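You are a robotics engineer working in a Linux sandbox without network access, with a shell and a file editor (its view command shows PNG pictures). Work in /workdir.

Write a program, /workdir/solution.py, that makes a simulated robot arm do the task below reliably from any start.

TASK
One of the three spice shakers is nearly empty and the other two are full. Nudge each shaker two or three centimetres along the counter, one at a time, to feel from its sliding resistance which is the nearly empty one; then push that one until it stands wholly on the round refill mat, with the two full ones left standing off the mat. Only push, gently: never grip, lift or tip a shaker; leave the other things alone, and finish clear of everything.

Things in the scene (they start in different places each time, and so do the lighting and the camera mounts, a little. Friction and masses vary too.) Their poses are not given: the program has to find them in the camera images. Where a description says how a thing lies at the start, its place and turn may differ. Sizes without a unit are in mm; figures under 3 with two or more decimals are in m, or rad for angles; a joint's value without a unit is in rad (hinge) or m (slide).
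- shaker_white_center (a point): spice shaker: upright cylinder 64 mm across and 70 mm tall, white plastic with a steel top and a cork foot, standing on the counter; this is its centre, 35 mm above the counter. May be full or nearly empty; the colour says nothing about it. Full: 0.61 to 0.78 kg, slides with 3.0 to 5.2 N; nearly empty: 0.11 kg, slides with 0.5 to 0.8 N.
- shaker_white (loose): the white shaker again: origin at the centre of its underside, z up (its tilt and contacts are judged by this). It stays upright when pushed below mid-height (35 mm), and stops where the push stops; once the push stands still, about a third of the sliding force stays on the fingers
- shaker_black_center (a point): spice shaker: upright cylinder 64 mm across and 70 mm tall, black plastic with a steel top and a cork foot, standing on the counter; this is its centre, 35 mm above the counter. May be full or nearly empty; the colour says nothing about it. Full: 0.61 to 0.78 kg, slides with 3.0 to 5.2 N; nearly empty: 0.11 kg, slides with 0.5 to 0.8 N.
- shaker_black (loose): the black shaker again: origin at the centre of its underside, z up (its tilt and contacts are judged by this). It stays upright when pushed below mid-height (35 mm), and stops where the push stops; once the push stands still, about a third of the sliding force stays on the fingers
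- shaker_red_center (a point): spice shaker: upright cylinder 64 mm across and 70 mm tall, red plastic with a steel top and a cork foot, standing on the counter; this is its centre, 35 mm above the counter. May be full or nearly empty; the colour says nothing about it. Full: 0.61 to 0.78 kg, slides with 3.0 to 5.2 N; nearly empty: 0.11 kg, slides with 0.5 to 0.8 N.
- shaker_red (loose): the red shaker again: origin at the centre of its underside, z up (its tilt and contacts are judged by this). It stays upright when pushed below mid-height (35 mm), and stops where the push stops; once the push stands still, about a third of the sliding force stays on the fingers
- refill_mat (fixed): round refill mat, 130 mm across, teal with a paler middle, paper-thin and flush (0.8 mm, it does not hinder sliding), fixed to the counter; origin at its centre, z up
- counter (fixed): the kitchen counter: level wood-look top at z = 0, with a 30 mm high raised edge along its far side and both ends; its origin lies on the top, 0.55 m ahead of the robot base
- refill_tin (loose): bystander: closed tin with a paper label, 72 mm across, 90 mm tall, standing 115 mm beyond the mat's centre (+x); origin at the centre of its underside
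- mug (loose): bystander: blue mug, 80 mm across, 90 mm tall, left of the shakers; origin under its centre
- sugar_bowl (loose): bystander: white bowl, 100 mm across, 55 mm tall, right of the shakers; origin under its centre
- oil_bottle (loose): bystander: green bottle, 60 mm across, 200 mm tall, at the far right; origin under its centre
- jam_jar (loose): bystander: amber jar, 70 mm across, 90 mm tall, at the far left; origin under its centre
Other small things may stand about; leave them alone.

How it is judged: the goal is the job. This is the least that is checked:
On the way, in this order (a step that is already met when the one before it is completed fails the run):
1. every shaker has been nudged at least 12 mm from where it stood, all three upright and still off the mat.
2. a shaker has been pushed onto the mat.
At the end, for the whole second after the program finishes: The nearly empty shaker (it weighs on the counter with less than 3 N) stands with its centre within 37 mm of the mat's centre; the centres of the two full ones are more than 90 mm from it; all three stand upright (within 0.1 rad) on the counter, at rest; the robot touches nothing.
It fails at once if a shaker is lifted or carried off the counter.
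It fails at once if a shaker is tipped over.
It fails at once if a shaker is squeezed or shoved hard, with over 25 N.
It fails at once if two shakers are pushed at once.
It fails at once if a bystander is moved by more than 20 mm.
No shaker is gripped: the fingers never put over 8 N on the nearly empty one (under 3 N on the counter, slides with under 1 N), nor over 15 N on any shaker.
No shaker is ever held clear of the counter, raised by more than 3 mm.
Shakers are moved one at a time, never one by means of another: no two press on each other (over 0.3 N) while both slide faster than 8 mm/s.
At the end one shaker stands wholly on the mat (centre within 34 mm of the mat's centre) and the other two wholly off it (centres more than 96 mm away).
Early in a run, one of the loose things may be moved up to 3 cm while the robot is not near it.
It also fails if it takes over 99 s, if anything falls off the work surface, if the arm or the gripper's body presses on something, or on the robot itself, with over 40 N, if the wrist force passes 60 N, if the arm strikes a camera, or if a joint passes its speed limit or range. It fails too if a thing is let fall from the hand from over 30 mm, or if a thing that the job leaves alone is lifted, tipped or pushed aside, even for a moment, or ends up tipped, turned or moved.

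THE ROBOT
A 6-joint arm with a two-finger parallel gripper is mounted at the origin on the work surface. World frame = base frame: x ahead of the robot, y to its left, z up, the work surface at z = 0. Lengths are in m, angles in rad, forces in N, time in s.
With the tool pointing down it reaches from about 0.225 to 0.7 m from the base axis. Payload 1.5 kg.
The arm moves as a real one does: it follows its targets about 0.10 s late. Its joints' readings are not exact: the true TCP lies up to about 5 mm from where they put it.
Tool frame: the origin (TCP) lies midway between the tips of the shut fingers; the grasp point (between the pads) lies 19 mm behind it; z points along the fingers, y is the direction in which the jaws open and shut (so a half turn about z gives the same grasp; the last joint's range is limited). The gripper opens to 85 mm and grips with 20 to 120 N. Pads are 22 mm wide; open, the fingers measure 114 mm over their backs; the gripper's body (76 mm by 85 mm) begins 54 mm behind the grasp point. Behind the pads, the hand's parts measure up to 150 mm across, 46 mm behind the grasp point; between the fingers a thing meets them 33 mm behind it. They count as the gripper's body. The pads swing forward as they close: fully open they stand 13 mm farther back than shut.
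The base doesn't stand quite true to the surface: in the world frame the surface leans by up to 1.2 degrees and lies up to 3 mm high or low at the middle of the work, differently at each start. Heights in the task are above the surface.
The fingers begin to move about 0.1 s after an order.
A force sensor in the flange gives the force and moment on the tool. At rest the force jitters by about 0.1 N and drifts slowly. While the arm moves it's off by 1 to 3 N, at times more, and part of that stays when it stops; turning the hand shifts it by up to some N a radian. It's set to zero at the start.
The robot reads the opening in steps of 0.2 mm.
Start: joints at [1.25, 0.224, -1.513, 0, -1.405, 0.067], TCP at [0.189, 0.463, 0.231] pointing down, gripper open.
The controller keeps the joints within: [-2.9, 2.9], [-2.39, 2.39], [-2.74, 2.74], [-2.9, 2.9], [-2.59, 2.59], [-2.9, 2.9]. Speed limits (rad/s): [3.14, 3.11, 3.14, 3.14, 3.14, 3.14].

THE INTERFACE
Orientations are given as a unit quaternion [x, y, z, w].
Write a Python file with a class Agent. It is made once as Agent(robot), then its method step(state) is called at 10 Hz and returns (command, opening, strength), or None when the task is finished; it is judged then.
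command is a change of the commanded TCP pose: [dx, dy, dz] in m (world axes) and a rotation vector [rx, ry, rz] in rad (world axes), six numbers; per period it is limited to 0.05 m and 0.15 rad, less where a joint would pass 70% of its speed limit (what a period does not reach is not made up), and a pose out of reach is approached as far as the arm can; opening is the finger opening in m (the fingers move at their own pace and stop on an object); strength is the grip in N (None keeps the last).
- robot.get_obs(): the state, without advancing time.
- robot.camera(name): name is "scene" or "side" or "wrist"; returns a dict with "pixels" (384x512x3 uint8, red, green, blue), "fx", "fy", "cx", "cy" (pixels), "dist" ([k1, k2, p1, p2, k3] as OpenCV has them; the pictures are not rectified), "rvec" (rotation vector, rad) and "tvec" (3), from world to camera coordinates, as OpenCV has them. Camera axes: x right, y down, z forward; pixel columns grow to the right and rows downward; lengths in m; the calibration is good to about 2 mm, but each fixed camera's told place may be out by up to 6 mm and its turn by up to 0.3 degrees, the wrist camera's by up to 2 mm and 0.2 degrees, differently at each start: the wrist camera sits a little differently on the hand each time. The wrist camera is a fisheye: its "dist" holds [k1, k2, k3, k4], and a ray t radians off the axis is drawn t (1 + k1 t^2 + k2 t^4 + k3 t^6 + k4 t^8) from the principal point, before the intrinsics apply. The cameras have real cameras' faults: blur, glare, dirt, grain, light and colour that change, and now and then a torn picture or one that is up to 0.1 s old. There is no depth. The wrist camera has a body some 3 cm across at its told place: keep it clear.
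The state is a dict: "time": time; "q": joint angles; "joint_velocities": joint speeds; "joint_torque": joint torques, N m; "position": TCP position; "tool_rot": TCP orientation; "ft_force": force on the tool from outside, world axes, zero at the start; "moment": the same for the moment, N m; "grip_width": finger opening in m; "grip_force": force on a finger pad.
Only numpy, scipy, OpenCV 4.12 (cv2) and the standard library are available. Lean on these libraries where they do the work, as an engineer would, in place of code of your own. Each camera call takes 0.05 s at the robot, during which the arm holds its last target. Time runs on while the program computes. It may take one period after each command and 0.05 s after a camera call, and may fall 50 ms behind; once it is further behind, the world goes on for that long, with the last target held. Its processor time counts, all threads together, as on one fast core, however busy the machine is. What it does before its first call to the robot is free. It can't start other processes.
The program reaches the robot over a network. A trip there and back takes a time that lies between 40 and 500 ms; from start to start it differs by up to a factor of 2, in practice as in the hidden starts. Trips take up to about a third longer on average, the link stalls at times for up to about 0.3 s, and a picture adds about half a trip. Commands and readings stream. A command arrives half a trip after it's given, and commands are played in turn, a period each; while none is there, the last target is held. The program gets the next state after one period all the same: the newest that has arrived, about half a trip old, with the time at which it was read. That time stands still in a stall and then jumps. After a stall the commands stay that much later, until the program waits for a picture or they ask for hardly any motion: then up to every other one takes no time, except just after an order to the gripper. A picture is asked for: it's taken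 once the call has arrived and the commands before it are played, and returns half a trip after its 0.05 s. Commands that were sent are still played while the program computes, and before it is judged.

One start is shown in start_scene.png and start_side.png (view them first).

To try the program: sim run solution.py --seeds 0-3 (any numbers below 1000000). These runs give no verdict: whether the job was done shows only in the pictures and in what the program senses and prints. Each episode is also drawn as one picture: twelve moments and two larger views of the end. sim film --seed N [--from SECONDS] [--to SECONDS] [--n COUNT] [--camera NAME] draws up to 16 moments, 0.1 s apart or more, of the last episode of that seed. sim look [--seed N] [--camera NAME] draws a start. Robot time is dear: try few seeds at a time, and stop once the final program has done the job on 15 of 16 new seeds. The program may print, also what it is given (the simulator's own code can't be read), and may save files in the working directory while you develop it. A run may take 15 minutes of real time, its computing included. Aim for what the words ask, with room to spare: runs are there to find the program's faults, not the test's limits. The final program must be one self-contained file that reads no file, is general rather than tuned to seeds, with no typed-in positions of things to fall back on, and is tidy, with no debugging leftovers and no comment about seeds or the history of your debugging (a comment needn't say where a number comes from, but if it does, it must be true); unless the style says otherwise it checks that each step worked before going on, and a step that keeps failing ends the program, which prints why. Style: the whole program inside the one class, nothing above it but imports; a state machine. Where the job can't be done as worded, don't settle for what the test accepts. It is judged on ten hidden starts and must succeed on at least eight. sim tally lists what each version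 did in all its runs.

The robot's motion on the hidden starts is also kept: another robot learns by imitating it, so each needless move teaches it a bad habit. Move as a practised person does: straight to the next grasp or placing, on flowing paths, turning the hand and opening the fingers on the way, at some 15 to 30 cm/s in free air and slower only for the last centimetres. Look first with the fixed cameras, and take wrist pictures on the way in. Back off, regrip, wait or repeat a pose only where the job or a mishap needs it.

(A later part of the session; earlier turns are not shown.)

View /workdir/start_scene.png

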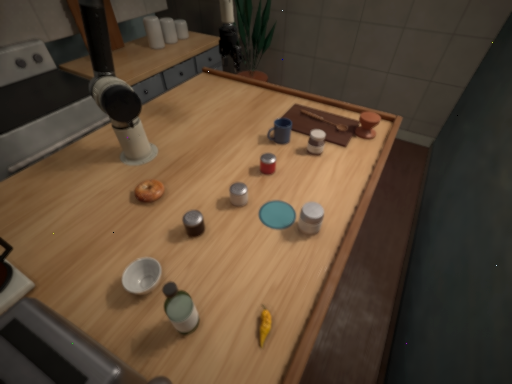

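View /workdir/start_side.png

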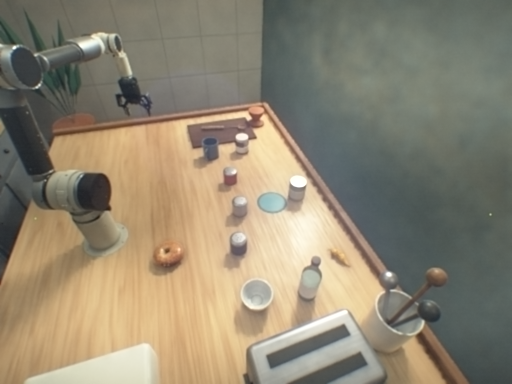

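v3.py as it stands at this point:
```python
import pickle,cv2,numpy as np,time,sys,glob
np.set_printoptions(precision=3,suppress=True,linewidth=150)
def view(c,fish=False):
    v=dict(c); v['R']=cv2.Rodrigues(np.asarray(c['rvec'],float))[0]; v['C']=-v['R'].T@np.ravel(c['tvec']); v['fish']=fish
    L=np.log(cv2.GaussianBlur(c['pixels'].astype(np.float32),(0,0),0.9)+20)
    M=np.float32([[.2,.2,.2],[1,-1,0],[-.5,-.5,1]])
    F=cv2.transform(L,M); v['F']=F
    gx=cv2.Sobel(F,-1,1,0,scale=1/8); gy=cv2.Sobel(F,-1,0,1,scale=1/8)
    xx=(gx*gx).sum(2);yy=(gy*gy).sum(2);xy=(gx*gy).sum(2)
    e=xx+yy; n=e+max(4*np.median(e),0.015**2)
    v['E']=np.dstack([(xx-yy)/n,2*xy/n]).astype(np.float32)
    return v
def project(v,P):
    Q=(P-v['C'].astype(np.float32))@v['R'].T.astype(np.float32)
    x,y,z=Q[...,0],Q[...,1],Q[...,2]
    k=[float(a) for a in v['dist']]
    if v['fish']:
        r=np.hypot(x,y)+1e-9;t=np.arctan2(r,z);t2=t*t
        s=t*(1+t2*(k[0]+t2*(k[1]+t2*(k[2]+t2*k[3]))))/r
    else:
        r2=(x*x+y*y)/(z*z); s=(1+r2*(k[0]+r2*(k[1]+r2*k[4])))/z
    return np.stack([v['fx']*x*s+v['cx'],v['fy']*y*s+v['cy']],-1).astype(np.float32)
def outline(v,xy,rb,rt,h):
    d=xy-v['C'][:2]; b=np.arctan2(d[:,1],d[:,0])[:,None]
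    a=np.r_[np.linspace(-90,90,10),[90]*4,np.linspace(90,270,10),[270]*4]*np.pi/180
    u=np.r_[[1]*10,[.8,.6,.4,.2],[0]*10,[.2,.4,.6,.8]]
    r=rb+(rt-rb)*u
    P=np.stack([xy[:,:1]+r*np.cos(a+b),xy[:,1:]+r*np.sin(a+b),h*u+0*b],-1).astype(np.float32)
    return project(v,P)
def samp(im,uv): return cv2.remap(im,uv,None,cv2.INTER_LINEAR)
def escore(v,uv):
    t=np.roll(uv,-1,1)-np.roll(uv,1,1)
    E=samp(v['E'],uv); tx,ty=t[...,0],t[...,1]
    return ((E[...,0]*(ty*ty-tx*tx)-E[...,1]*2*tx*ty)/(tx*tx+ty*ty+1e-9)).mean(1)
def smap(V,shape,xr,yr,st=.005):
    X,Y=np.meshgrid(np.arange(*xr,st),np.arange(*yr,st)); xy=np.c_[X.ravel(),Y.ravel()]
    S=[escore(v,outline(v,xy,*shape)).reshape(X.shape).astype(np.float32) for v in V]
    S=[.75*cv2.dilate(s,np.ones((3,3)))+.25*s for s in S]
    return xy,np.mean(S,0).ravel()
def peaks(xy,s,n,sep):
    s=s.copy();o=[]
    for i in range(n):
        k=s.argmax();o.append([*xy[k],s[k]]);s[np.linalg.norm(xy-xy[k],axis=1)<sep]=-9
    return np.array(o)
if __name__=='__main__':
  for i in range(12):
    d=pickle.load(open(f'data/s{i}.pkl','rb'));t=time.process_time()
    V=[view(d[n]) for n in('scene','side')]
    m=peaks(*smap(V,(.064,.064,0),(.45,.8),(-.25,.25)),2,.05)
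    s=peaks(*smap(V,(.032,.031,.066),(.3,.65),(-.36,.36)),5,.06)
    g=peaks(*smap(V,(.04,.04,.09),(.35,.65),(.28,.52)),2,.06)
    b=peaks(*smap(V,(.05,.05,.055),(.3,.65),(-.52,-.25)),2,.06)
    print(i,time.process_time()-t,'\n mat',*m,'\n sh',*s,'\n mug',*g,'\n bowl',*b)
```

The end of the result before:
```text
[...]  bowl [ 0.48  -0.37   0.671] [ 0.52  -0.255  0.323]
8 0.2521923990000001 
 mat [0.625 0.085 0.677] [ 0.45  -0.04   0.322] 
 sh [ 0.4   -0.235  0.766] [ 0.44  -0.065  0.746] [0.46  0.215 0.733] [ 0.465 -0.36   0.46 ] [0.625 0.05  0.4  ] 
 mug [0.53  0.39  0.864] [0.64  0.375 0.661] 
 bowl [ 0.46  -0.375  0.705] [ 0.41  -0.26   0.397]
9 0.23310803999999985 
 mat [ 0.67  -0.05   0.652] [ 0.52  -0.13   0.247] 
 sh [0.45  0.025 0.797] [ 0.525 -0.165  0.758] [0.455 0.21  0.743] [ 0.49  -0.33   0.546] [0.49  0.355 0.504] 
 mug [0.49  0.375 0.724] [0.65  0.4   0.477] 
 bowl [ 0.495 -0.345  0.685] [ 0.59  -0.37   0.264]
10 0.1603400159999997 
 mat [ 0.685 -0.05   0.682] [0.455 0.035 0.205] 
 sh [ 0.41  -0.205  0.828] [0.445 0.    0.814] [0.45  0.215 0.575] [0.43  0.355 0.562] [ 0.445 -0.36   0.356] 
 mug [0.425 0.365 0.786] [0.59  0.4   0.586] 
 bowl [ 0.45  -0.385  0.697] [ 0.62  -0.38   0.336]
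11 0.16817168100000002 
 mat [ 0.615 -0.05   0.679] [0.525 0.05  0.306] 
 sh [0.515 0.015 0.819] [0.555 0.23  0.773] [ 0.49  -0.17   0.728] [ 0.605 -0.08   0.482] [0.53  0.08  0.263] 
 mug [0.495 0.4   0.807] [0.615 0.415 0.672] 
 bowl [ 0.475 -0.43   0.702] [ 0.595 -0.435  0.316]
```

```bash
cd /workdir; python3 - <<'E'
src=open('v3.py').read().split("if __name__")[0]
src+='''
from scipy.spatial.transform import Rotation as Rot
import zlib
def ori(yaw,tilt):
    return Rot.from_euler('z',yaw)*Rot.from_euler('y',-tilt)*Rot.from_euler('x',np.pi)
class Agent:
    def __init__(s,robot):
        s.r=robot; s.g=s.run(); s.log=[]; s.pics=[]; s.tag=''
    def step(s,st):
        s.st=st
        try: c=next(s.g)
        except StopIteration:
            pickle.dump((s.log,s.pics),open(s.name,'wb')); print(s.name); return None
        s.log.append((s.tag,st,s.p.copy()))
        return c,0.034,20
    def pic(s,n):
        c=s.r.camera(n); s.pics.append((n,s.tag,c,s.r.get_obs())); return c
    def go(s,p,q,T,lin=False):
        n=int(round(T*10)); p0=s.p.copy(); w=(q*s.q.inv()).as_rotvec(); u0=0
        for i in range(1,n+1):
            u=i/n
            if not lin: u=u*u*(3-2*u)
            d=(p-p0)*(u-u0); s.p=s.p+d
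            yield np.r_[d,w*(u-u0)]
            u0=u
        s.q=q
    def wait(s,n):
        for i in range(n): yield np.zeros(6)
    def run(s):
        s.p=np.array(s.st['position']); s.q=Rot.from_quat(s.st['tool_rot'])
        V=[view(s.pic(n)) for n in('scene','side')]
        s.name='data/e_%08x.pkl'%zlib.crc32(V[0]['pixels'].tobytes())
        S=peaks(*smap(V,(.032,.031,.066),(.3,.6),(-.3,.3)),3,.06); S=S[np.argsort(-S[:,1])]; print(S)
        q=ori(0,.26)
        for i,c in enumerate(S):
            if i==0:
                s.tag='in'; yield from s.go(np.array([c[0]-.08,c[1],.13]),q,1.8); yield from s.wait(1); s.pic('wrist')
            else:
                s.tag='over'; yield from s.go(np.array([c[0]-.08,c[1],.10]),q,1.2); s.pic('wrist')
            s.tag='down'; yield from s.go(np.array([c[0]-.07,c[1],.022]),q,.8)
            s.tag='tare'; yield from s.wait(2); s.pic('wrist'); yield from s.wait(3)
            s.tag='push'; yield from s.go(np.array([c[0]-.015,c[1],.022]),q,1.4,True)
            s.tag='hold'; yield from s.wait(7); s.pic('wrist')
            s.tag='back'; yield from s.go(np.array([c[0]-.025,c[1],.022]),q,.3)
            s.tag='rest'; yield from s.wait(6)
            s.tag='up'; yield from s.go(np.array([c[0]-.06,c[1],.10]),q,.7)
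'''
open('explore.py','w').write(src)
E
sim run explore.py --seeds 1; sim run explore.py --seeds 4; ls pics data
```

```text
seed 1: ran (22.67 s)
  peaks (forces smoothed over 0.04 s; joint_speed as a share of its limit): {'wrist_N': 2.6, 'joint_speed': 0.34}
  printed:
    [[ 0.45   0.22   0.638]
     [ 0.455  0.065  0.776]
     [ 0.46  -0.16   0.865]]
    data/e_38736812.pkl
seed 1 drawn, picture: /workdir/pics/film_13_1.png
1 run
seed 4: ran (23.23 s)
  peaks (forces smoothed over 0.04 s; joint_speed as a share of its limit): {'wrist_N': 2.77, 'joint_speed': 0.26}
  printed:
    [[ 0.485  0.155  0.778]
     [ 0.455 -0.03   0.652]
     [ 0.48  -0.225  0.743]]
    data/e_c1d25bde.pkl
seed 4 drawn, picture: /workdir/pics/film_14_4.png
1 run
data:
e_38736812.pkl
e_c1d25bde.pkl
s0.pkl
s1.pkl
s10.pkl
s11.pkl
s2.pkl
s3.pkl
s4.pkl
s5.pkl
s6.pkl
s7.pkl
s8.pkl
s9.pkl

pics:
film_13_1.png
film_14_4.png
look_1.png
look_2.png
look_3.png
look_4.png
look_5.png
look_6.png
```

```bash
cd /workdir; cat > a1.py <<'E'
import pickle,numpy as np,cv2,sys
np.set_printoptions(precision=2,suppress=True,linewidth=170)
for f in ('38736812','c1d25bde'):
    log,pics=pickle.load(open(f'data/e_{f}.pkl','rb'))
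    for tag,s,p in log:
        if tag in('tare','push','hold','back','rest') or f=='38736812':
          print(f"{tag:5s} {s['time']:6.2f} cmd {p[0]*1e3:6.1f} {p[2]*1e3:6.1f} pos",s['position']*1e3,'F',s['ft_force'],'M',s['moment']*10,f"{s['grip_width']:.4f} {s['grip_force']:.1f}")
    W=[c['pixels'][...,::-1] for n,t,c,o in pics if n=='wrist']
    cv2.imwrite(f'w_{f}.png',np.vstack([np.hstack(W[i:i+3]) for i in (0,3,6)]))
E
python3 a1.py > a1.txt; head -190 a1.txt
```

View /workdir/w_38736812.png

View /workdir/pics/film_13_1.png

```text
in      0.00 cmd  190.6  229.8 pos [188.97 462.62 230.71] F [0. 0. 0.] M [0.05 0.03 0.02] 0.0854 0.0
in      0.41 cmd  195.2  227.3 pos [188.97 462.62 230.71] F [-0.01  0.01  0.06] M [ 0.01 -0.02 -0.03] 0.0854 0.0
in      0.51 cmd  202.4  223.3 pos [188.96 462.64 231.02] F [-0.07  0.52  0.32] M [ 0.1  -0.05  0.  ] 0.0840 0.0
in      0.61 cmd  211.8  218.0 pos [190.41 461.84 231.81] F [ 0.06  1.37 -0.02] M [ 0.52  0.32 -0.07] 0.0709 0.0
in      0.71 cmd  223.1  211.7 pos [195.76 454.38 228.24] F [-0.64  0.82 -1.36] M [0.09 0.17 0.13] 0.0565 0.0
in      0.81 cmd  235.9  204.6 pos [203.46 443.49 223.5 ] F [-0.55  0.43  0.47] M [0.09 0.23 0.12] 0.0413 0.0
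in      0.91 cmd  249.8  196.9 pos [213.38 430.52 218.26] F [-0.8   1.75 -0.55] M [0.06 0.26 0.14] 0.0340 0.0
in      1.01 cmd  264.5  188.7 pos [225.01 415.05 211.9 ] F [-1.76 -0.65  0.72] M [-0.11  0.45  0.07] 0.0340 0.0
in      1.11 cmd  279.5  180.4 pos [238.02 397.7  204.75] F [-2.32  0.72 -0.66] M [-0.08  0.53  0.19] 0.0340 0.0
in      1.21 cmd  294.5  172.0 pos [252.11 378.91 197.  ] F [-1.36  0.25 -1.25] M [-0.22  0.58  0.08] 0.0340 0.0
in      1.31 cmd  309.2  163.8 pos [266.86 359.25 188.9 ] F [-2.59  0.7   1.74] M [-0.23  0.83  0.17] 0.0340 0.0
in      1.41 cmd  323.1  156.1 pos [281.91 339.16 180.6 ] F [-1.22  0.19 -0.46] M [-0.34  0.97  0.06] 0.0340 0.0
in      1.51 cmd  335.9  149.0 pos [296.   320.08 172.72] F [-2.98  0.13  0.14] M [-0.23  1.18  0.05] 0.0340 0.0
in      1.61 cmd  347.2  142.7 pos [310.33 301.39 165.02] F [-4.06  2.61 -1.68] M [-0.33  1.24  0.08] 0.0340 0.0
in      1.71 cmd  356.6  137.5 pos [324.03 282.87 157.33] F [-4.17 -0.84 -1.09] M [-0.3   1.34 -0.02] 0.0340 0.0
in      1.81 cmd  363.8  133.5 pos [336.66 265.9  150.3 ] F [-4.36  1.1   0.74] M [-0.28  1.4  -0.07] 0.0340 0.0
in      1.91 cmd  368.4  130.9 pos [347.74 250.99 144.11] F [-3.15  0.45  0.85] M [-0.24  1.49 -0.15] 0.0340 0.0
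in      2.01 cmd  370.0  130.0 pos [356.97 238.64 139.16] F [-3.76 -0.09 -1.17] M [-0.27  1.68 -0.06] 0.0340 0.0
in      2.11 cmd  370.0  130.0 pos [364.07 229.42 135.98] F [-4.27  0.36 -0.59] M [-0.24  1.63 -0.18] 0.0340 0.0
down    2.21 cmd  370.4  125.4 pos [368.6  223.61 134.15] F [-3.23  0.75 -1.  ] M [-0.22  1.68 -0.21] 0.0340 0.0
down    2.49 cmd  371.6  113.1 pos [370.33 220.81 131.77] F [-4.53  0.98 -0.65] M [ 0.09  1.88 -0.08] 0.0340 0.0
down    2.59 cmd  373.2   95.8 pos [370.54 220.98 130.25] F [-4.27  1.08 -0.3 ] M [ 0.06  1.76 -0.06] 0.0340 0.0
down    2.69 cmd  375.0   76.0 pos [371.33 221.09 124.65] F [-4.15 -0.04  0.98] M [ 0.07  1.63 -0.09] 0.0340 0.0
down    2.79 cmd  376.8   56.2 pos [372.55 220.96 112.15] F [-4.45  0.59  1.16] M [ 0.04  1.79 -0.  ] 0.0340 0.0
down    2.89 cmd  378.4   38.9 pos [373.98 220.72  94.68] F [-4.98  0.76  0.34] M [-0.04  1.72 -0.14] 0.0340 0.0
down    2.99 cmd  379.6   26.6 pos [375.59 220.49  74.94] F [-4.98 -0.24 -0.55] M [-0.04  1.81 -0.16] 0.0340 0.0
down    3.09 cmd  380.0   22.0 pos [377.1  220.21  55.34] F [-4.6   0.32 -2.26] M [ 0.11  1.94 -0.11] 0.0340 0.0
tare    3.19 cmd  380.0   22.0 pos [378.23 219.87  38.37] F [-3.7  -0.3  -1.73] M [ 0.02  1.83 -0.29] 0.0340 0.0
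tare    3.29 cmd  380.0   22.0 pos [378.81 219.49  26.62] F [-3.82  0.58 -1.38] M [-0.06  1.83 -0.26] 0.0340 0.0
tare    3.39 cmd  380.0   22.0 pos [379.34 219.58  22.17] F [-4.38 -0.01 -0.55] M [-0.03  1.76 -0.14] 0.0340 0.0
tare    3.67 cmd  380.0   22.0 pos [379.86 220.01  22.13] F [-4.01  0.28 -0.27] M [ 0.06  1.73 -0.05] 0.0340 0.0
tare    3.77 cmd  380.0   22.0 pos [379.87 220.03  22.14] F [-3.98  0.39 -0.27] M [ 0.02  1.8  -0.13] 0.0340 0.0
push    3.88 cmd  383.9   22.0 pos [379.86 220.01  22.13] F [-3.93  0.77 -0.41] M [ 0.04  1.9  -0.09] 0.0340 0.0
push    3.98 cmd  387.9   22.0 pos [379.86 220.04  22.13] F [-4.05  0.52 -0.34] M [ 0.08  1.84 -0.11] 0.0340 0.0
push    4.08 cmd  391.8   22.0 pos [380.18 219.52  22.13] F [-4.28  1.14 -0.7 ] M [ 0.22  1.9  -0.05] 0.0340 0.0
push    4.17 cmd  395.7   22.0 pos [382.44 218.14  21.67] F [-4.57  0.05 -0.39] M [-0.11  2.02 -0.2 ] 0.0340 0.0
push    4.28 cmd  399.6   22.0 pos [387.92 218.89  22.36] F [-3.9   0.33 -0.47] M [ 0.07  1.69 -0.16] 0.0340 0.0
push    4.38 cmd  403.6   22.0 pos [392.44 219.74  22.52] F [-4.5   0.1  -0.29] M [ 0.08  1.93 -0.22] 0.0340 0.0
push    4.47 cmd  407.5   22.0 pos [396.56 220.16  22.52] F [-4.69 -0.37 -0.49] M [ 0.06  1.86 -0.31] 0.0340 0.0
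push    4.58 cmd  411.4   22.0 pos [400.7  220.57  22.6 ] F [-3.65  0.15 -0.05] M [ 0.09  1.83 -0.15] 0.0340 0.0
push    4.67 cmd  415.4   22.0 pos [404.84 220.9   22.68] F [-4.43 -0.34 -0.79] M [ 0.05  1.82 -0.18] 0.0340 0.0
push    4.78 cmd  419.3   22.0 pos [408.76 220.94  22.7 ] F [-4.38  0.27  0.04] M [-0.02  1.77 -0.14] 0.0340 0.0
push    4.88 cmd  423.2   22.0 pos [412.43 220.6   22.64] F [-4.06 -0.06  0.02] M [ 0.    1.83 -0.22] 0.0340 0.0
push    4.97 cmd  427.1   22.0 pos [415.82 220.35  22.44] F [-7.13 -0.36  0.98] M [ 0.36  5.55 -0.15] 0.0340 1.1
push    5.08 cmd  431.1   22.0 pos [419.76 220.32  22.45] F [-6.79  0.26 -0.14] M [ 0.09  4.7  -0.23] 0.0340 0.8
push    5.17 cmd  435.0   22.0 pos [423.72 220.24  22.44] F [-6.45  0.04  0.01] M [ 0.17  4.75 -0.19] 0.0340 0.7
hold    5.28 cmd  435.0   22.0 pos [427.67 220.23  22.45] F [-5.68  0.09 -0.88] M [ 0.12  4.83 -0.14] 0.0340 0.7
hold    5.38 cmd  435.0   22.0 pos [431.58 220.19  22.43] F [-6.31 -0.09 -1.5 ] M [ 0.04  4.86 -0.15] 0.0340 0.7
hold    5.47 cmd  435.0   22.0 pos [434.87 220.25  22.44] F [-5.62 -0.09 -1.33] M [ 0.04  4.12 -0.23] 0.0340 0.5
hold    5.58 cmd  435.0   22.0 pos [435.27 220.19  22.38] F [-5.81  0.24 -0.83] M [ 0.4   4.24 -0.1 ] 0.0340 0.5
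hold    5.67 cmd  435.0   22.0 pos [435.25 220.18  22.36] F [-5.79  0.45 -0.83] M [ 0.45  4.19 -0.06] 0.0340 0.5
hold    5.78 cmd  435.0   22.0 pos [435.25 220.16  22.35] F [-6.14  0.45 -0.74] M [ 0.37  4.26 -0.07] 0.0340 0.5
hold    5.88 cmd  435.0   22.0 pos [435.25 220.18  22.35] F [-6.04  0.12 -0.86] M [ 0.39  4.2  -0.14] 0.0340 0.5
back    5.97 cmd  432.4   22.0 pos [435.26 220.18  22.36] F [-6.05  0.35 -0.75] M [ 0.42  4.2  -0.06] 0.0340 0.5
back    6.26 cmd  427.6   22.0 pos [435.26 220.17  22.37] F [-6.09  0.39 -0.95] M [ 0.41  4.25 -0.06] 0.0340 0.5
back    6.36 cmd  425.0   22.0 pos [435.26 220.16  22.36] F [-5.86  0.37 -0.85] M [ 0.41  4.23 -0.11] 0.0340 0.5
rest    6.46 cmd  425.0   22.0 pos [433.95 219.93  22.52] F [-3.68  0.21 -0.9 ] M [ 0.08  1.53 -0.19] 0.0340 0.0
rest    6.56 cmd  425.0   22.0 pos [428.41 219.24  22.14] F [-3.86  1.05 -0.69] M [ 0.04  2.05 -0.02] 0.0340 0.0
rest    6.66 cmd  425.0   22.0 pos [425.4  219.08  22.38] F [-4.14  0.18 -0.45] M [-0.01  1.9  -0.07] 0.0340 0.0
rest    6.76 cmd  425.0   22.0 pos [425.05 219.44  22.64] F [-3.87  0.17 -0.23] M [ 0.05  1.75 -0.19] 0.0340 0.0
rest    6.86 cmd  425.0   22.0 pos [424.91 219.55  22.59] F [-3.6   0.72 -0.48] M [ 0.1   1.76 -0.12] 0.0340 0.0
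rest    6.96 cmd  425.0   22.0 pos [424.97 219.85  22.51] F [-3.68  0.66 -0.21] M [ 0.03  1.71 -0.12] 0.0340 0.0
up      7.06 cmd  423.1   26.3 pos [424.98 219.99  22.46] F [-3.27  0.22 -0.45] M [ 0.01  1.76 -0.16] 0.0340 0.0
up      7.16 cmd  418.1   37.5 pos [425.01 220.09  22.47] F [-3.5   0.16 -0.6 ] M [ 0.06  1.79 -0.18] 0.0340 0.0
up      7.26 cmd  411.2   52.7 pos [424.95 220.44  23.25] F [-3.96 -0.4  -1.21] M [-0.06  1.94 -0.19] 0.0340 0.0
up      7.36 cmd  403.8   69.3 pos [423.69 220.86  28.62] F [-5.05 -0.28 -0.85] M [ 0.09  1.78 -0.23] 0.0340 0.0
up      7.46 cmd  396.9   84.5 pos [418.38 220.26  39.93] F [-3.52 -0.2  -0.24] M [ 0.07  1.89 -0.19] 0.0340 0.0
up      7.56 cmd  391.9   95.7 pos [411.99 220.53  55.43] F [-4.34 -0.55 -1.16] M [ 0.08  1.83 -0.2 ] 0.0340 0.0
up      7.66 cmd  390.0  100.0 pos [405.05 220.78  72.08] F [-5.03 -0.98 -0.5 ] M [ 0.06  1.96 -0.17] 0.0340 0.0
over    7.76 cmd  389.7  100.0 pos [398.81 221.03  87.15] F [-3.92 -1.22  1.27] M [ 0.04  1.86 -0.05] 0.0340 0.0
over    7.86 cmd  388.9  100.0 pos [394.24 221.24  97.76] F [-4.55  0.02 -0.53] M [ 0.04  1.94 -0.27] 0.0340 0.0
over    7.96 cmd  387.7  100.0 pos [391.73 220.61 101.59] F [-3.2  -0.03  0.03] M [ 0.    1.71 -0.23] 0.0340 0.0
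over    8.06 cmd  386.1  100.0 pos [389.32 217.76 100.68] F [-4.85  2.5  -0.46] M [0.5  1.85 0.09] 0.0340 0.0
over    8.16 cmd  384.4  100.0 pos [387.37 208.15  99.68] F [-2.88  0.75 -1.05] M [0.32 1.83 0.01] 0.0340 0.0
over    8.26 cmd  382.5  100.0 pos [385.54 193.56  99.57] F [-4.66 -0.08 -0.62] M [ 0.23  1.74 -0.19] 0.0340 0.0
over    8.36 cmd  380.6  100.0 pos [383.97 177.09  99.74] F [-4.91  0.35 -0.61] M [ 0.14  1.69 -0.18] 0.0340 0.0
over    8.46 cmd  378.9  100.0 pos [382.22 158.98  99.75] F [-4.09  0.66 -0.68] M [ 0.11  1.71 -0.13] 0.0340 0.0
over    8.56 cmd  377.3  100.0 pos [380.33 139.97  99.79] F [-4.5   1.14 -0.91] M [ 0.06  1.77 -0.1 ] 0.0340 0.0
over    8.66 cmd  376.1  100.0 pos [378.44 121.08  99.84] F [-4.9   0.79 -1.3 ] M [ 0.01  1.86 -0.04] 0.0340 0.0
over    8.76 cmd  375.3  100.0 pos [376.68 103.39  99.89] F [-3.41  0.23 -0.99] M [-0.07  1.88 -0.14] 0.0340 0.0
over    8.86 cmd  375.0  100.0 pos [375.13  87.9   99.93] F [-4.28 -0.66  0.33] M [-0.19  1.69 -0.18] 0.0340 0.0
down    8.96 cmd  375.4   96.6 pos [373.92  75.73  99.98] F [-5.01  0.5  -0.95] M [-0.16  1.86 -0.14] 0.0340 0.0
down    9.25 cmd  376.6   87.8 pos [374.33  65.13 100.42] F [-3.88  0.49 -0.19] M [ 0.    1.76 -0.13] 0.0340 0.0
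down    9.35 cmd  378.2   75.3 pos [375.44  65.64 100.68] F [-4.47  0.17  0.03] M [ 0.07  1.69 -0.1 ] 0.0340 0.0
down    9.45 cmd  380.0   61.0 pos [376.95  66.38  98.27] F [-4.41  0.33  0.44] M [ 0.02  1.66 -0.27] 0.0340 0.0
down    9.55 cmd  381.8   46.7 pos [377.69  66.78  88.61] F [-3.59  0.88  0.56] M [ 0.05  1.7  -0.16] 0.0340 0.0
down    9.65 cmd  383.4   34.2 pos [378.72  66.6   75.37] F [-3.67 -0.54  0.21] M [-0.04  1.72 -0.18] 0.0340 0.0
down    9.75 cmd  384.6   25.4 pos [380.36  66.41  61.1 ] F [-4.57  0.38  0.92] M [-0.08  1.69 -0.19] 0.0340 0.0
down    9.85 cmd  385.0   22.0 pos [381.93  66.28  46.98] F [-4.3  -0.3   0.18] M [ 0.01  1.8  -0.22] 0.0340 0.0
tare    9.95 cmd  385.0   22.0 pos [383.09  66.08  34.7 ] F [-4.03 -0.17 -1.26] M [ 0.01  1.85 -0.22] 0.0340 0.0
tare   10.05 cmd  385.0   22.0 pos [383.83  65.79  26.22] F [-2.88  0.44  0.28] M [-0.02  1.84 -0.2 ] 0.0340 0.0
tare   10.15 cmd  385.0   22.0 pos [384.41  65.52  22.8 ] F [-3.76 -0.    0.2 ] M [-0.05  1.73 -0.14] 0.0340 0.0
tare   10.43 cmd  385.0   22.0 pos [385.09  65.41  22.75] F [-3.84 -0.05  0.12] M [-0.05  1.82 -0.24] 0.0340 0.0
tare   10.53 cmd  385.0   22.0 pos [385.11  65.37  22.76] F [-3.71 -0.01 -0.3 ] M [ 0.01  1.69 -0.17] 0.0340 0.0
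push   10.63 cmd  388.9   22.0 pos [385.13  65.33  22.76] F [-3.79  0.14 -0.29] M [ 0.05  1.74 -0.19] 0.0340 0.0
push   10.73 cmd  392.9   22.0 pos [385.13  65.32  22.76] F [-3.77  0.   -0.17] M [ 0.05  1.71 -0.21] 0.0340 0.0
push   10.83 cmd  396.8   22.0 pos [384.72  64.83  21.95] F [-4.05  1.11  0.23] M [ 0.1   1.6  -0.11] 0.0340 0.0
push   10.93 cmd  400.7   22.0 pos [385.7   63.74  20.18] F [-4.61  0.09 -0.52] M [-0.03  2.15 -0.16] 0.0340 0.0
push   11.03 cmd  404.6   22.0 pos [391.56  64.02  21.16] F [-4.69  0.09 -0.02] M [ 0.03  1.78 -0.18] 0.0340 0.0
push   11.13 cmd  408.6   22.0 pos [396.85  64.44  21.98] F [-4.54  0.09 -1.  ] M [ 0.1   1.83 -0.28] 0.0340 0.0
push   11.23 cmd  412.5   22.0 pos [401.18  64.83  22.22] F [-4.88 -0.08 -0.39] M [ 0.07  1.84 -0.28] 0.0340 0.0
push   11.33 cmd  416.4   22.0 pos [405.47  65.11  22.43] F [-4.49  0.9  -0.23] M [ 0.02  1.76 -0.27] 0.0340 0.0
push   11.43 cmd  420.4   22.0 pos [409.77  65.36  22.62] F [-5.07 -0.51 -1.18] M [ 0.07  1.88 -0.26] 0.0340 0.0
push   11.53 cmd  424.3   22.0 pos [414.01  65.53  22.74] F [-4.37 -0.74 -0.55] M [ 0.03  2.   -0.23] 0.0340 0.0
push   11.63 cmd  428.2   22.0 pos [417.43  65.55  22.51] F [-7.47  0.65  0.68] M [1.66 5.15 0.62] 0.0340 1.1
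push   11.73 cmd  432.1   22.0 pos [421.13  65.41  22.49] F [-6.37  0.04 -0.47] M [0.65 5.48 0.04] 0.0340 1.0
push   11.83 cmd  436.1   22.0 pos [424.9   65.28  22.44] F [-6.8  -0.45  0.78] M [ 0.25  5.41 -0.26] 0.0340 1.0
push   11.93 cmd  440.0   22.0 pos [428.79  65.23  22.44] F [-6.17 -0.28 -0.05] M [ 0.24  5.46 -0.28] 0.0340 0.9
hold   12.03 cmd  440.0   22.0 pos [432.7   65.21  22.43] F [-5.85 -0.45 -0.76] M [ 0.22  5.53 -0.33] 0.0340 0.9
hold   12.13 cmd  440.0   22.0 pos [436.61  65.21  22.44] F [-6.29  0.18 -1.62] M [ 0.19  5.59 -0.21] 0.0340 0.8
hold   12.23 cmd  440.0   22.0 pos [439.9   65.24  22.45] F [-6.14  0.86 -1.11] M [ 0.14  4.7  -0.19] 0.0340 0.7
hold   12.33 cmd  440.0   22.0 pos [440.31  65.21  22.39] F [-5.97  0.11 -0.64] M [ 0.36  4.54 -0.2 ] 0.0340 0.7
hold   12.43 cmd  440.0   22.0 pos [440.29  65.22  22.39] F [-6.11  0.06 -0.63] M [ 0.29  4.44 -0.13] 0.0340 0.7
hold   12.53 cmd  440.0   22.0 pos [440.29  65.22  22.39] F [-6.14  0.21 -0.76] M [ 0.3   4.49 -0.18] 0.0340 0.7
hold   12.63 cmd  440.0   22.0 pos [440.31  65.22  22.4 ] F [-6.14  0.27 -0.38] M [ 0.32  4.46 -0.13] 0.0340 0.7
back   12.73 cmd  437.4   22.0 pos [440.3   65.21  22.38] F [-6.14  0.24 -0.49] M [ 0.27  4.46 -0.14] 0.0340 0.7
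back   13.02 cmd  432.6   22.0 pos [440.29  65.22  22.38] F [-6.04  0.16 -0.62] M [ 0.24  4.49 -0.11] 0.0340 0.7
back   13.12 cmd  430.0   22.0 pos [440.3   65.22  22.39] F [-5.95  0.26 -0.56] M [ 0.33  4.47 -0.12] 0.0340 0.7
rest   13.22 cmd  430.0   22.0 pos [439.2   64.88  22.9 ] F [-3.29 -0.01  0.42] M [ 0.07  1.5  -0.15] 0.0340 0.0
rest   13.32 cmd  430.0   22.0 pos [433.78  63.88  22.67] F [-3.5   0.93 -0.45] M [-0.07  1.88 -0.09] 0.0340 0.0
rest   13.42 cmd  430.0   22.0 pos [430.14  64.09  22.55] F [-4.29 -0.25 -0.41] M [ 0.02  1.94 -0.18] 0.0340 0.0
rest   13.52 cmd  430.0   22.0 pos [429.82  64.4   22.71] F [-3.65  0.57 -0.06] M [ 0.01  1.75 -0.1 ] 0.0340 0.0
rest   13.62 cmd  430.0   22.0 pos [429.81  64.7   22.74] F [-3.81  0.1  -0.64] M [ 0.08  1.8  -0.15] 0.0340 0.0
rest   13.72 cmd  430.0   22.0 pos [430.32  65.09  22.91] F [-4.16  0.25 -0.84] M [ 0.09  1.75 -0.13] 0.0340 0.0
up     13.82 cmd  428.1   26.3 pos [429.99  65.12  22.63] F [-3.34  0.08 -1.24] M [ 0.09  1.93 -0.16] 0.0340 0.0
up     13.92 cmd  423.1   37.5 pos [429.83  65.14  22.49] F [-3.93  0.66 -0.95] M [ 0.08  1.82 -0.13] 0.0340 0.0
up     14.02 cmd  416.2   52.7 pos [430.03  65.37  23.22] F [-3.75 -0.21 -1.71] M [ 0.04  2.04 -0.1 ] 0.0340 0.0
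up     14.12 cmd  408.8   69.3 pos [428.36  65.29  28.27] F [-3.25  0.1  -1.66] M [ 0.05  1.85 -0.14] 0.0340 0.0
up     14.22 cmd  401.9   84.5 pos [423.25  64.57  39.62] F [-3.84 -0.44 -0.76] M [ 0.06  1.81 -0.12] 0.0340 0.0
up     14.32 cmd  396.9   95.7 pos [416.9   64.68  55.05] F [-4.17  0.58 -0.78] M [ 0.08  1.93 -0.18] 0.0340 0.0
up     14.42 cmd  395.0  100.0 pos [410.08  64.77  71.7 ] F [-4.37  0.06 -1.71] M [ 0.09  1.96 -0.15] 0.0340 0.0
over   14.52 cmd  394.7  100.0 pos [403.98  64.88  86.8 ] F [-4.96  1.05 -0.57] M [ 0.07  1.96 -0.18] 0.0340 0.0
over   14.62 cmd  393.9  100.0 pos [399.7   65.04  97.54] F [-4.29  0.59 -0.47] M [ 0.09  1.93 -0.24] 0.0340 0.0
over   14.72 cmd  392.7  100.0 pos [396.97  65.03 101.44] F [-3.88  0.32 -0.05] M [ 0.36  1.91 -0.15] 0.0340 0.0
over   14.82 cmd  391.1  100.0 pos [395.21  60.75 100.77] F [-3.97  0.94 -0.7 ] M [0.53 1.84 0.05] 0.0340 0.0
over   14.92 cmd  389.4  100.0 pos [393.87  48.06  99.98] F [-4.26  1.48 -0.24] M [0.41 1.69 0.02] 0.0340 0.0
over   15.02 cmd  387.5  100.0 pos [392.73  29.35  99.97] F [-4.26 -0.29 -0.21] M [ 0.31  1.86 -0.03] 0.0340 0.0
over   15.12 cmd  385.6  100.0 pos [391.57   6.09 100.16] F [-4.93  0.7  -0.95] M [ 0.22  1.87 -0.09] 0.0340 0.0
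over   15.22 cmd  383.9  100.0 pos [389.32 -20.28  99.77] F [-4.73  0.4  -1.68] M [ 0.17  1.61 -0.08] 0.0340 0.0
over   15.32 cmd  382.3  100.0 pos [384.9  -47.89  98.48] F [-3.92  1.23 -2.26] M [ 0.12  2.05 -0.07] 0.0340 0.0
over   15.42 cmd  381.1  100.0 pos [382.93 -75.2   99.26] F [-3.16 -0.64  1.08] M [ 0.    1.8  -0.18] 0.0340 0.0
over   15.52 cmd  380.3  100.0 pos [ 381.66 -101.     99.69] F [-4.79  1.29  0.09] M [-0.11  1.82 -0.2 ] 0.0340 0.0
over   15.62 cmd  380.0  100.0 pos [ 380.14 -123.53   99.61] F [-5.08 -0.14 -0.79] M [-0.23  1.92 -0.26] 0.0340 0.0
down   15.72 cmd  380.4   96.6 pos [ 378.91 -141.28   99.5 ] F [-4.38  0.47 -1.27] M [-0.34  1.89 -0.18] 0.0340 0.0
down   16.01 cmd  381.6   87.8 pos [ 379.08 -158.38  100.06] F [-4.57 -0.14 -0.23] M [ 0.04  1.81 -0.32] 0.0340 0.0
down   16.11 cmd  383.2   75.3 pos [ 379.25 -158.37   99.5 ] F [-4.81 -0.73 -0.14] M [-0.01  1.63 -0.23] 0.0340 0.0
down   16.21 cmd  385.0   61.0 pos [ 380.05 -158.57   96.23] F [-5.02  0.4  -0.11] M [ 0.12  1.9  -0.15] 0.0340 0.0
down   16.31 cmd  386.8   46.7 pos [ 384.56 -160.55   89.63] F [-3.51  0.95  0.27] M [-0.04  1.42 -0.18] 0.0340 0.0
down   16.41 cmd  388.4   34.2 pos [ 386.16 -161.27   77.1 ] F [-3.68  0.21 -0.18] M [ 0.05  1.64 -0.17] 0.0340 0.0
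down   16.51 cmd  389.6   25.4 pos [ 387.25 -161.79   62.5 ] F [-5.32 -0.77 -0.88] M [ 0.08  1.78 -0.23] 0.0340 0.0
down   16.61 cmd  390.0   22.0 pos [ 388.59 -162.42   48.26] F [-3.91 -0.13 -0.69] M [ 0.09  1.77 -0.08] 0.0340 0.0
tare   16.71 cmd  390.0   22.0 pos [ 389.64 -162.84   35.95] F [-4.38  0.21 -0.53] M [-0.03  1.73 -0.21] 0.0340 0.0
tare   16.81 cmd  390.0   22.0 pos [ 390.15 -162.21   27.05] F [-4.77  0.24 -0.77] M [ 0.07  1.78 -0.28] 0.0340 0.0
tare   16.91 cmd  390.0   22.0 pos [ 390.05 -161.18   23.18] F [-3.91 -0.25 -1.04] M [ 0.1   1.92 -0.18] 0.0340 0.0
tare   17.19 cmd  390.0   22.0 pos [ 390.18 -159.94   22.49] F [-4.34  0.55 -0.38] M [ 0.1   1.77 -0.1 ] 0.0340 0.0
tare   17.29 cmd  390.0   22.0 pos [ 390.11 -159.81   22.4 ] F [-4.3   0.03 -0.14] M [ 0.04  1.68 -0.2 ] 0.0340 0.0
push   17.39 cmd  393.9   22.0 pos [ 390.08 -159.73   22.36] F [-4.09 -0.02 -0.29] M [ 0.04  1.67 -0.17] 0.0340 0.0
push   17.49 cmd  397.9   22.0 pos [ 390.03 -159.71   22.32] F [-3.99  0.09 -0.19] M [ 0.07  1.72 -0.18] 0.0340 0.0
push   17.59 cmd  401.8   22.0 pos [ 390.15 -159.34   22.25] F [-3.84  0.25  0.21] M [-0.16  1.51 -0.16] 0.0340 0.0
push   17.69 cmd  405.7   22.0 pos [ 391.13 -158.05   20.9 ] F [-4.61  0.78 -1.08] M [ 0.16  2.19 -0.17] 0.0340 0.0
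push   17.79 cmd  409.6   22.0 pos [ 396.61 -158.28   21.42] F [-4.1   0.39 -0.31] M [-0.    1.77 -0.09] 0.0340 0.0
push   17.89 cmd  413.6   22.0 pos [ 401.96 -158.98   22.06] F [-3.96  0.78 -0.13] M [-0.    1.78 -0.12] 0.0340 0.0
push   17.99 cmd  417.5   22.0 pos [ 406.44 -159.48   22.3 ] F [-4.82  0.16 -0.6 ] M [ 0.01  1.84 -0.23] 0.0340 0.0
push   18.09 cmd  421.4   22.0 pos [ 410.84 -159.83   22.53] F [-3.84 -0.21 -0.49] M [ 0.08  1.86 -0.18] 0.0340 0.0
push   18.19 cmd  425.4   22.0 pos [ 415.15 -160.12   22.71] F [-3.76 -0.17  0.35] M [-0.05  1.58 -0.29] 0.0340 0.0
push   18.29 cmd  429.3   22.0 pos [ 418.62 -159.93   22.62] F [-4.13  0.01 -0.92] M [ 0.1   1.83 -0.22] 0.0340 0.0
push   18.39 cmd  433.2   22.0 pos [ 422.3  -159.83   22.56] F [-4.36  0.21 -0.34] M [ 0.2   2.37 -0.06] 0.0340 0.2
push   18.49 cmd  437.1   22.0 pos [ 426.12 -159.79   22.54] F [-5.51  0.53 -0.18] M [ 0.23  2.38 -0.12] 0.0340 0.1
push   18.59 cmd  441.1   22.0 pos [ 429.98 -159.77   22.53] F [-4.81  0.61 -1.07] M [ 0.15  2.32 -0.12] 0.0340 0.1
push   18.69 cmd  445.0   22.0 pos [ 433.92 -159.78   22.56] F [-4.33 -0.18 -0.45] M [ 0.26  2.32 -0.11] 0.0340 0.1
hold   18.79 cmd  445.0   22.0 pos [ 437.8  -159.78   22.55] F [-4.96  0.32 -0.65] M [ 0.    2.41 -0.22] 0.0340 0.1
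hold   18.89 cmd  445.0   22.0 pos [ 441.72 -159.77   22.56] F [-5.27 -0.33 -0.11] M [ 0.03  2.31 -0.25] 0.0340 0.1
hold   18.99 cmd  445.0   22.0 pos [ 444.95 -159.8    22.52] F [-4.21 -0.14 -0.61] M [ 0.08  2.   -0.31] 0.0340 0.1
hold   19.09 cmd  445.0   22.0 pos [ 445.26 -159.77   22.42] F [-4.55 -0.62 -0.51] M [-0.1   2.05 -0.33] 0.0340 0.1
hold   19.19 cmd  445.0   22.0 pos [ 445.26 -159.75   22.41] F [-4.54 -0.44 -0.56] M [-0.02  2.11 -0.36] 0.0340 0.1
hold   19.29 cmd  445.0   22.0 pos [ 445.28 -159.75   22.42] F [-4.52 -0.44 -0.72] M [-0.09  2.08 -0.37] 0.0340 0.1
hold   19.39 cmd  445.0   22.0 pos [ 445.25 -159.74   22.4 ] F [-4.53 -0.49 -0.64] M [ 0.01  2.05 -0.35] 0.0340 0.1
back   19.49 cmd  442.4   22.0 pos [ 445.25 -159.74   22.42] F [-4.39 -0.51 -0.48] M [-0.08  2.   -0.31] 0.0340 0.1
back   19.78 cmd  437.6   22.0 pos [ 445.27 -159.76   22.42] F [-4.71 -0.6  -0.48] M [-0.08  2.07 -0.33] 0.0340 0.1
back   19.88 cmd  435.0   22.0 pos [ 445.25 -159.74   22.4 ] F [-4.49 -0.5  -0.58] M [-0.03  2.08 -0.37] 0.0340 0.1
rest   19.98 cmd  435.0   22.0 pos [ 444.13 -159.38   22.57] F [-4.41 -0.25 -0.43] M [-0.03  1.46 -0.23] 0.0340 0.0
rest   20.08 cmd  435.0   22.0 pos [ 438.77 -158.33   22.25] F [-4.95  0.34 -0.54] M [ 0.13  1.94 -0.18] 0.0340 0.0
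rest   20.18 cmd  435.0   22.0 pos [ 435.27 -158.59   22.41] F [-4.13 -0.08 -0.21] M [-0.04  1.92 -0.18] 0.0340 0.0
rest   20.28 cmd  435.0   22.0 pos [ 434.87 -158.88   22.64] F [-4.07  0.02 -0.7 ] M [ 0.03  1.8  -0.21] 0.0340 0.0
rest   20.38 cmd  435.0   22.0 pos [ 434.89 -159.22   22.65] F [-3.23  0.16 -0.61] M [ 0.04  1.91 -0.12] 0.0340 0.0
rest   20.48 cmd  435.0   22.0 pos [ 435.26 -159.62   22.75] F [-3.67 -0.03 -1.15] M [ 0.1   1.93 -0.22] 0.0340 0.0
up     20.58 cmd  433.1   26.3 pos [ 435.   -159.66   22.53] F [-3.83 -0.51 -0.56] M [ 0.06  1.85 -0.22] 0.0340 0.0
up     20.68 cmd  428.1   37.5 pos [ 434.78 -159.62   22.33] F [-3.77 -0.59 -0.15] M [-0.01  1.78 -0.31] 0.0340 0.0
up     20.78 cmd  421.2   52.7 pos [ 434.93 -159.9    23.23] F [-3.9  -0.84 -0.7 ] M [ 0.12  1.79 -0.27] 0.0340 0.0
up     20.88 cmd  413.8   69.3 pos [ 433.44 -160.02   28.36] F [-4.64 -1.12 -1.75] M [ 0.05  1.82 -0.2 ] 0.0340 0.0
```

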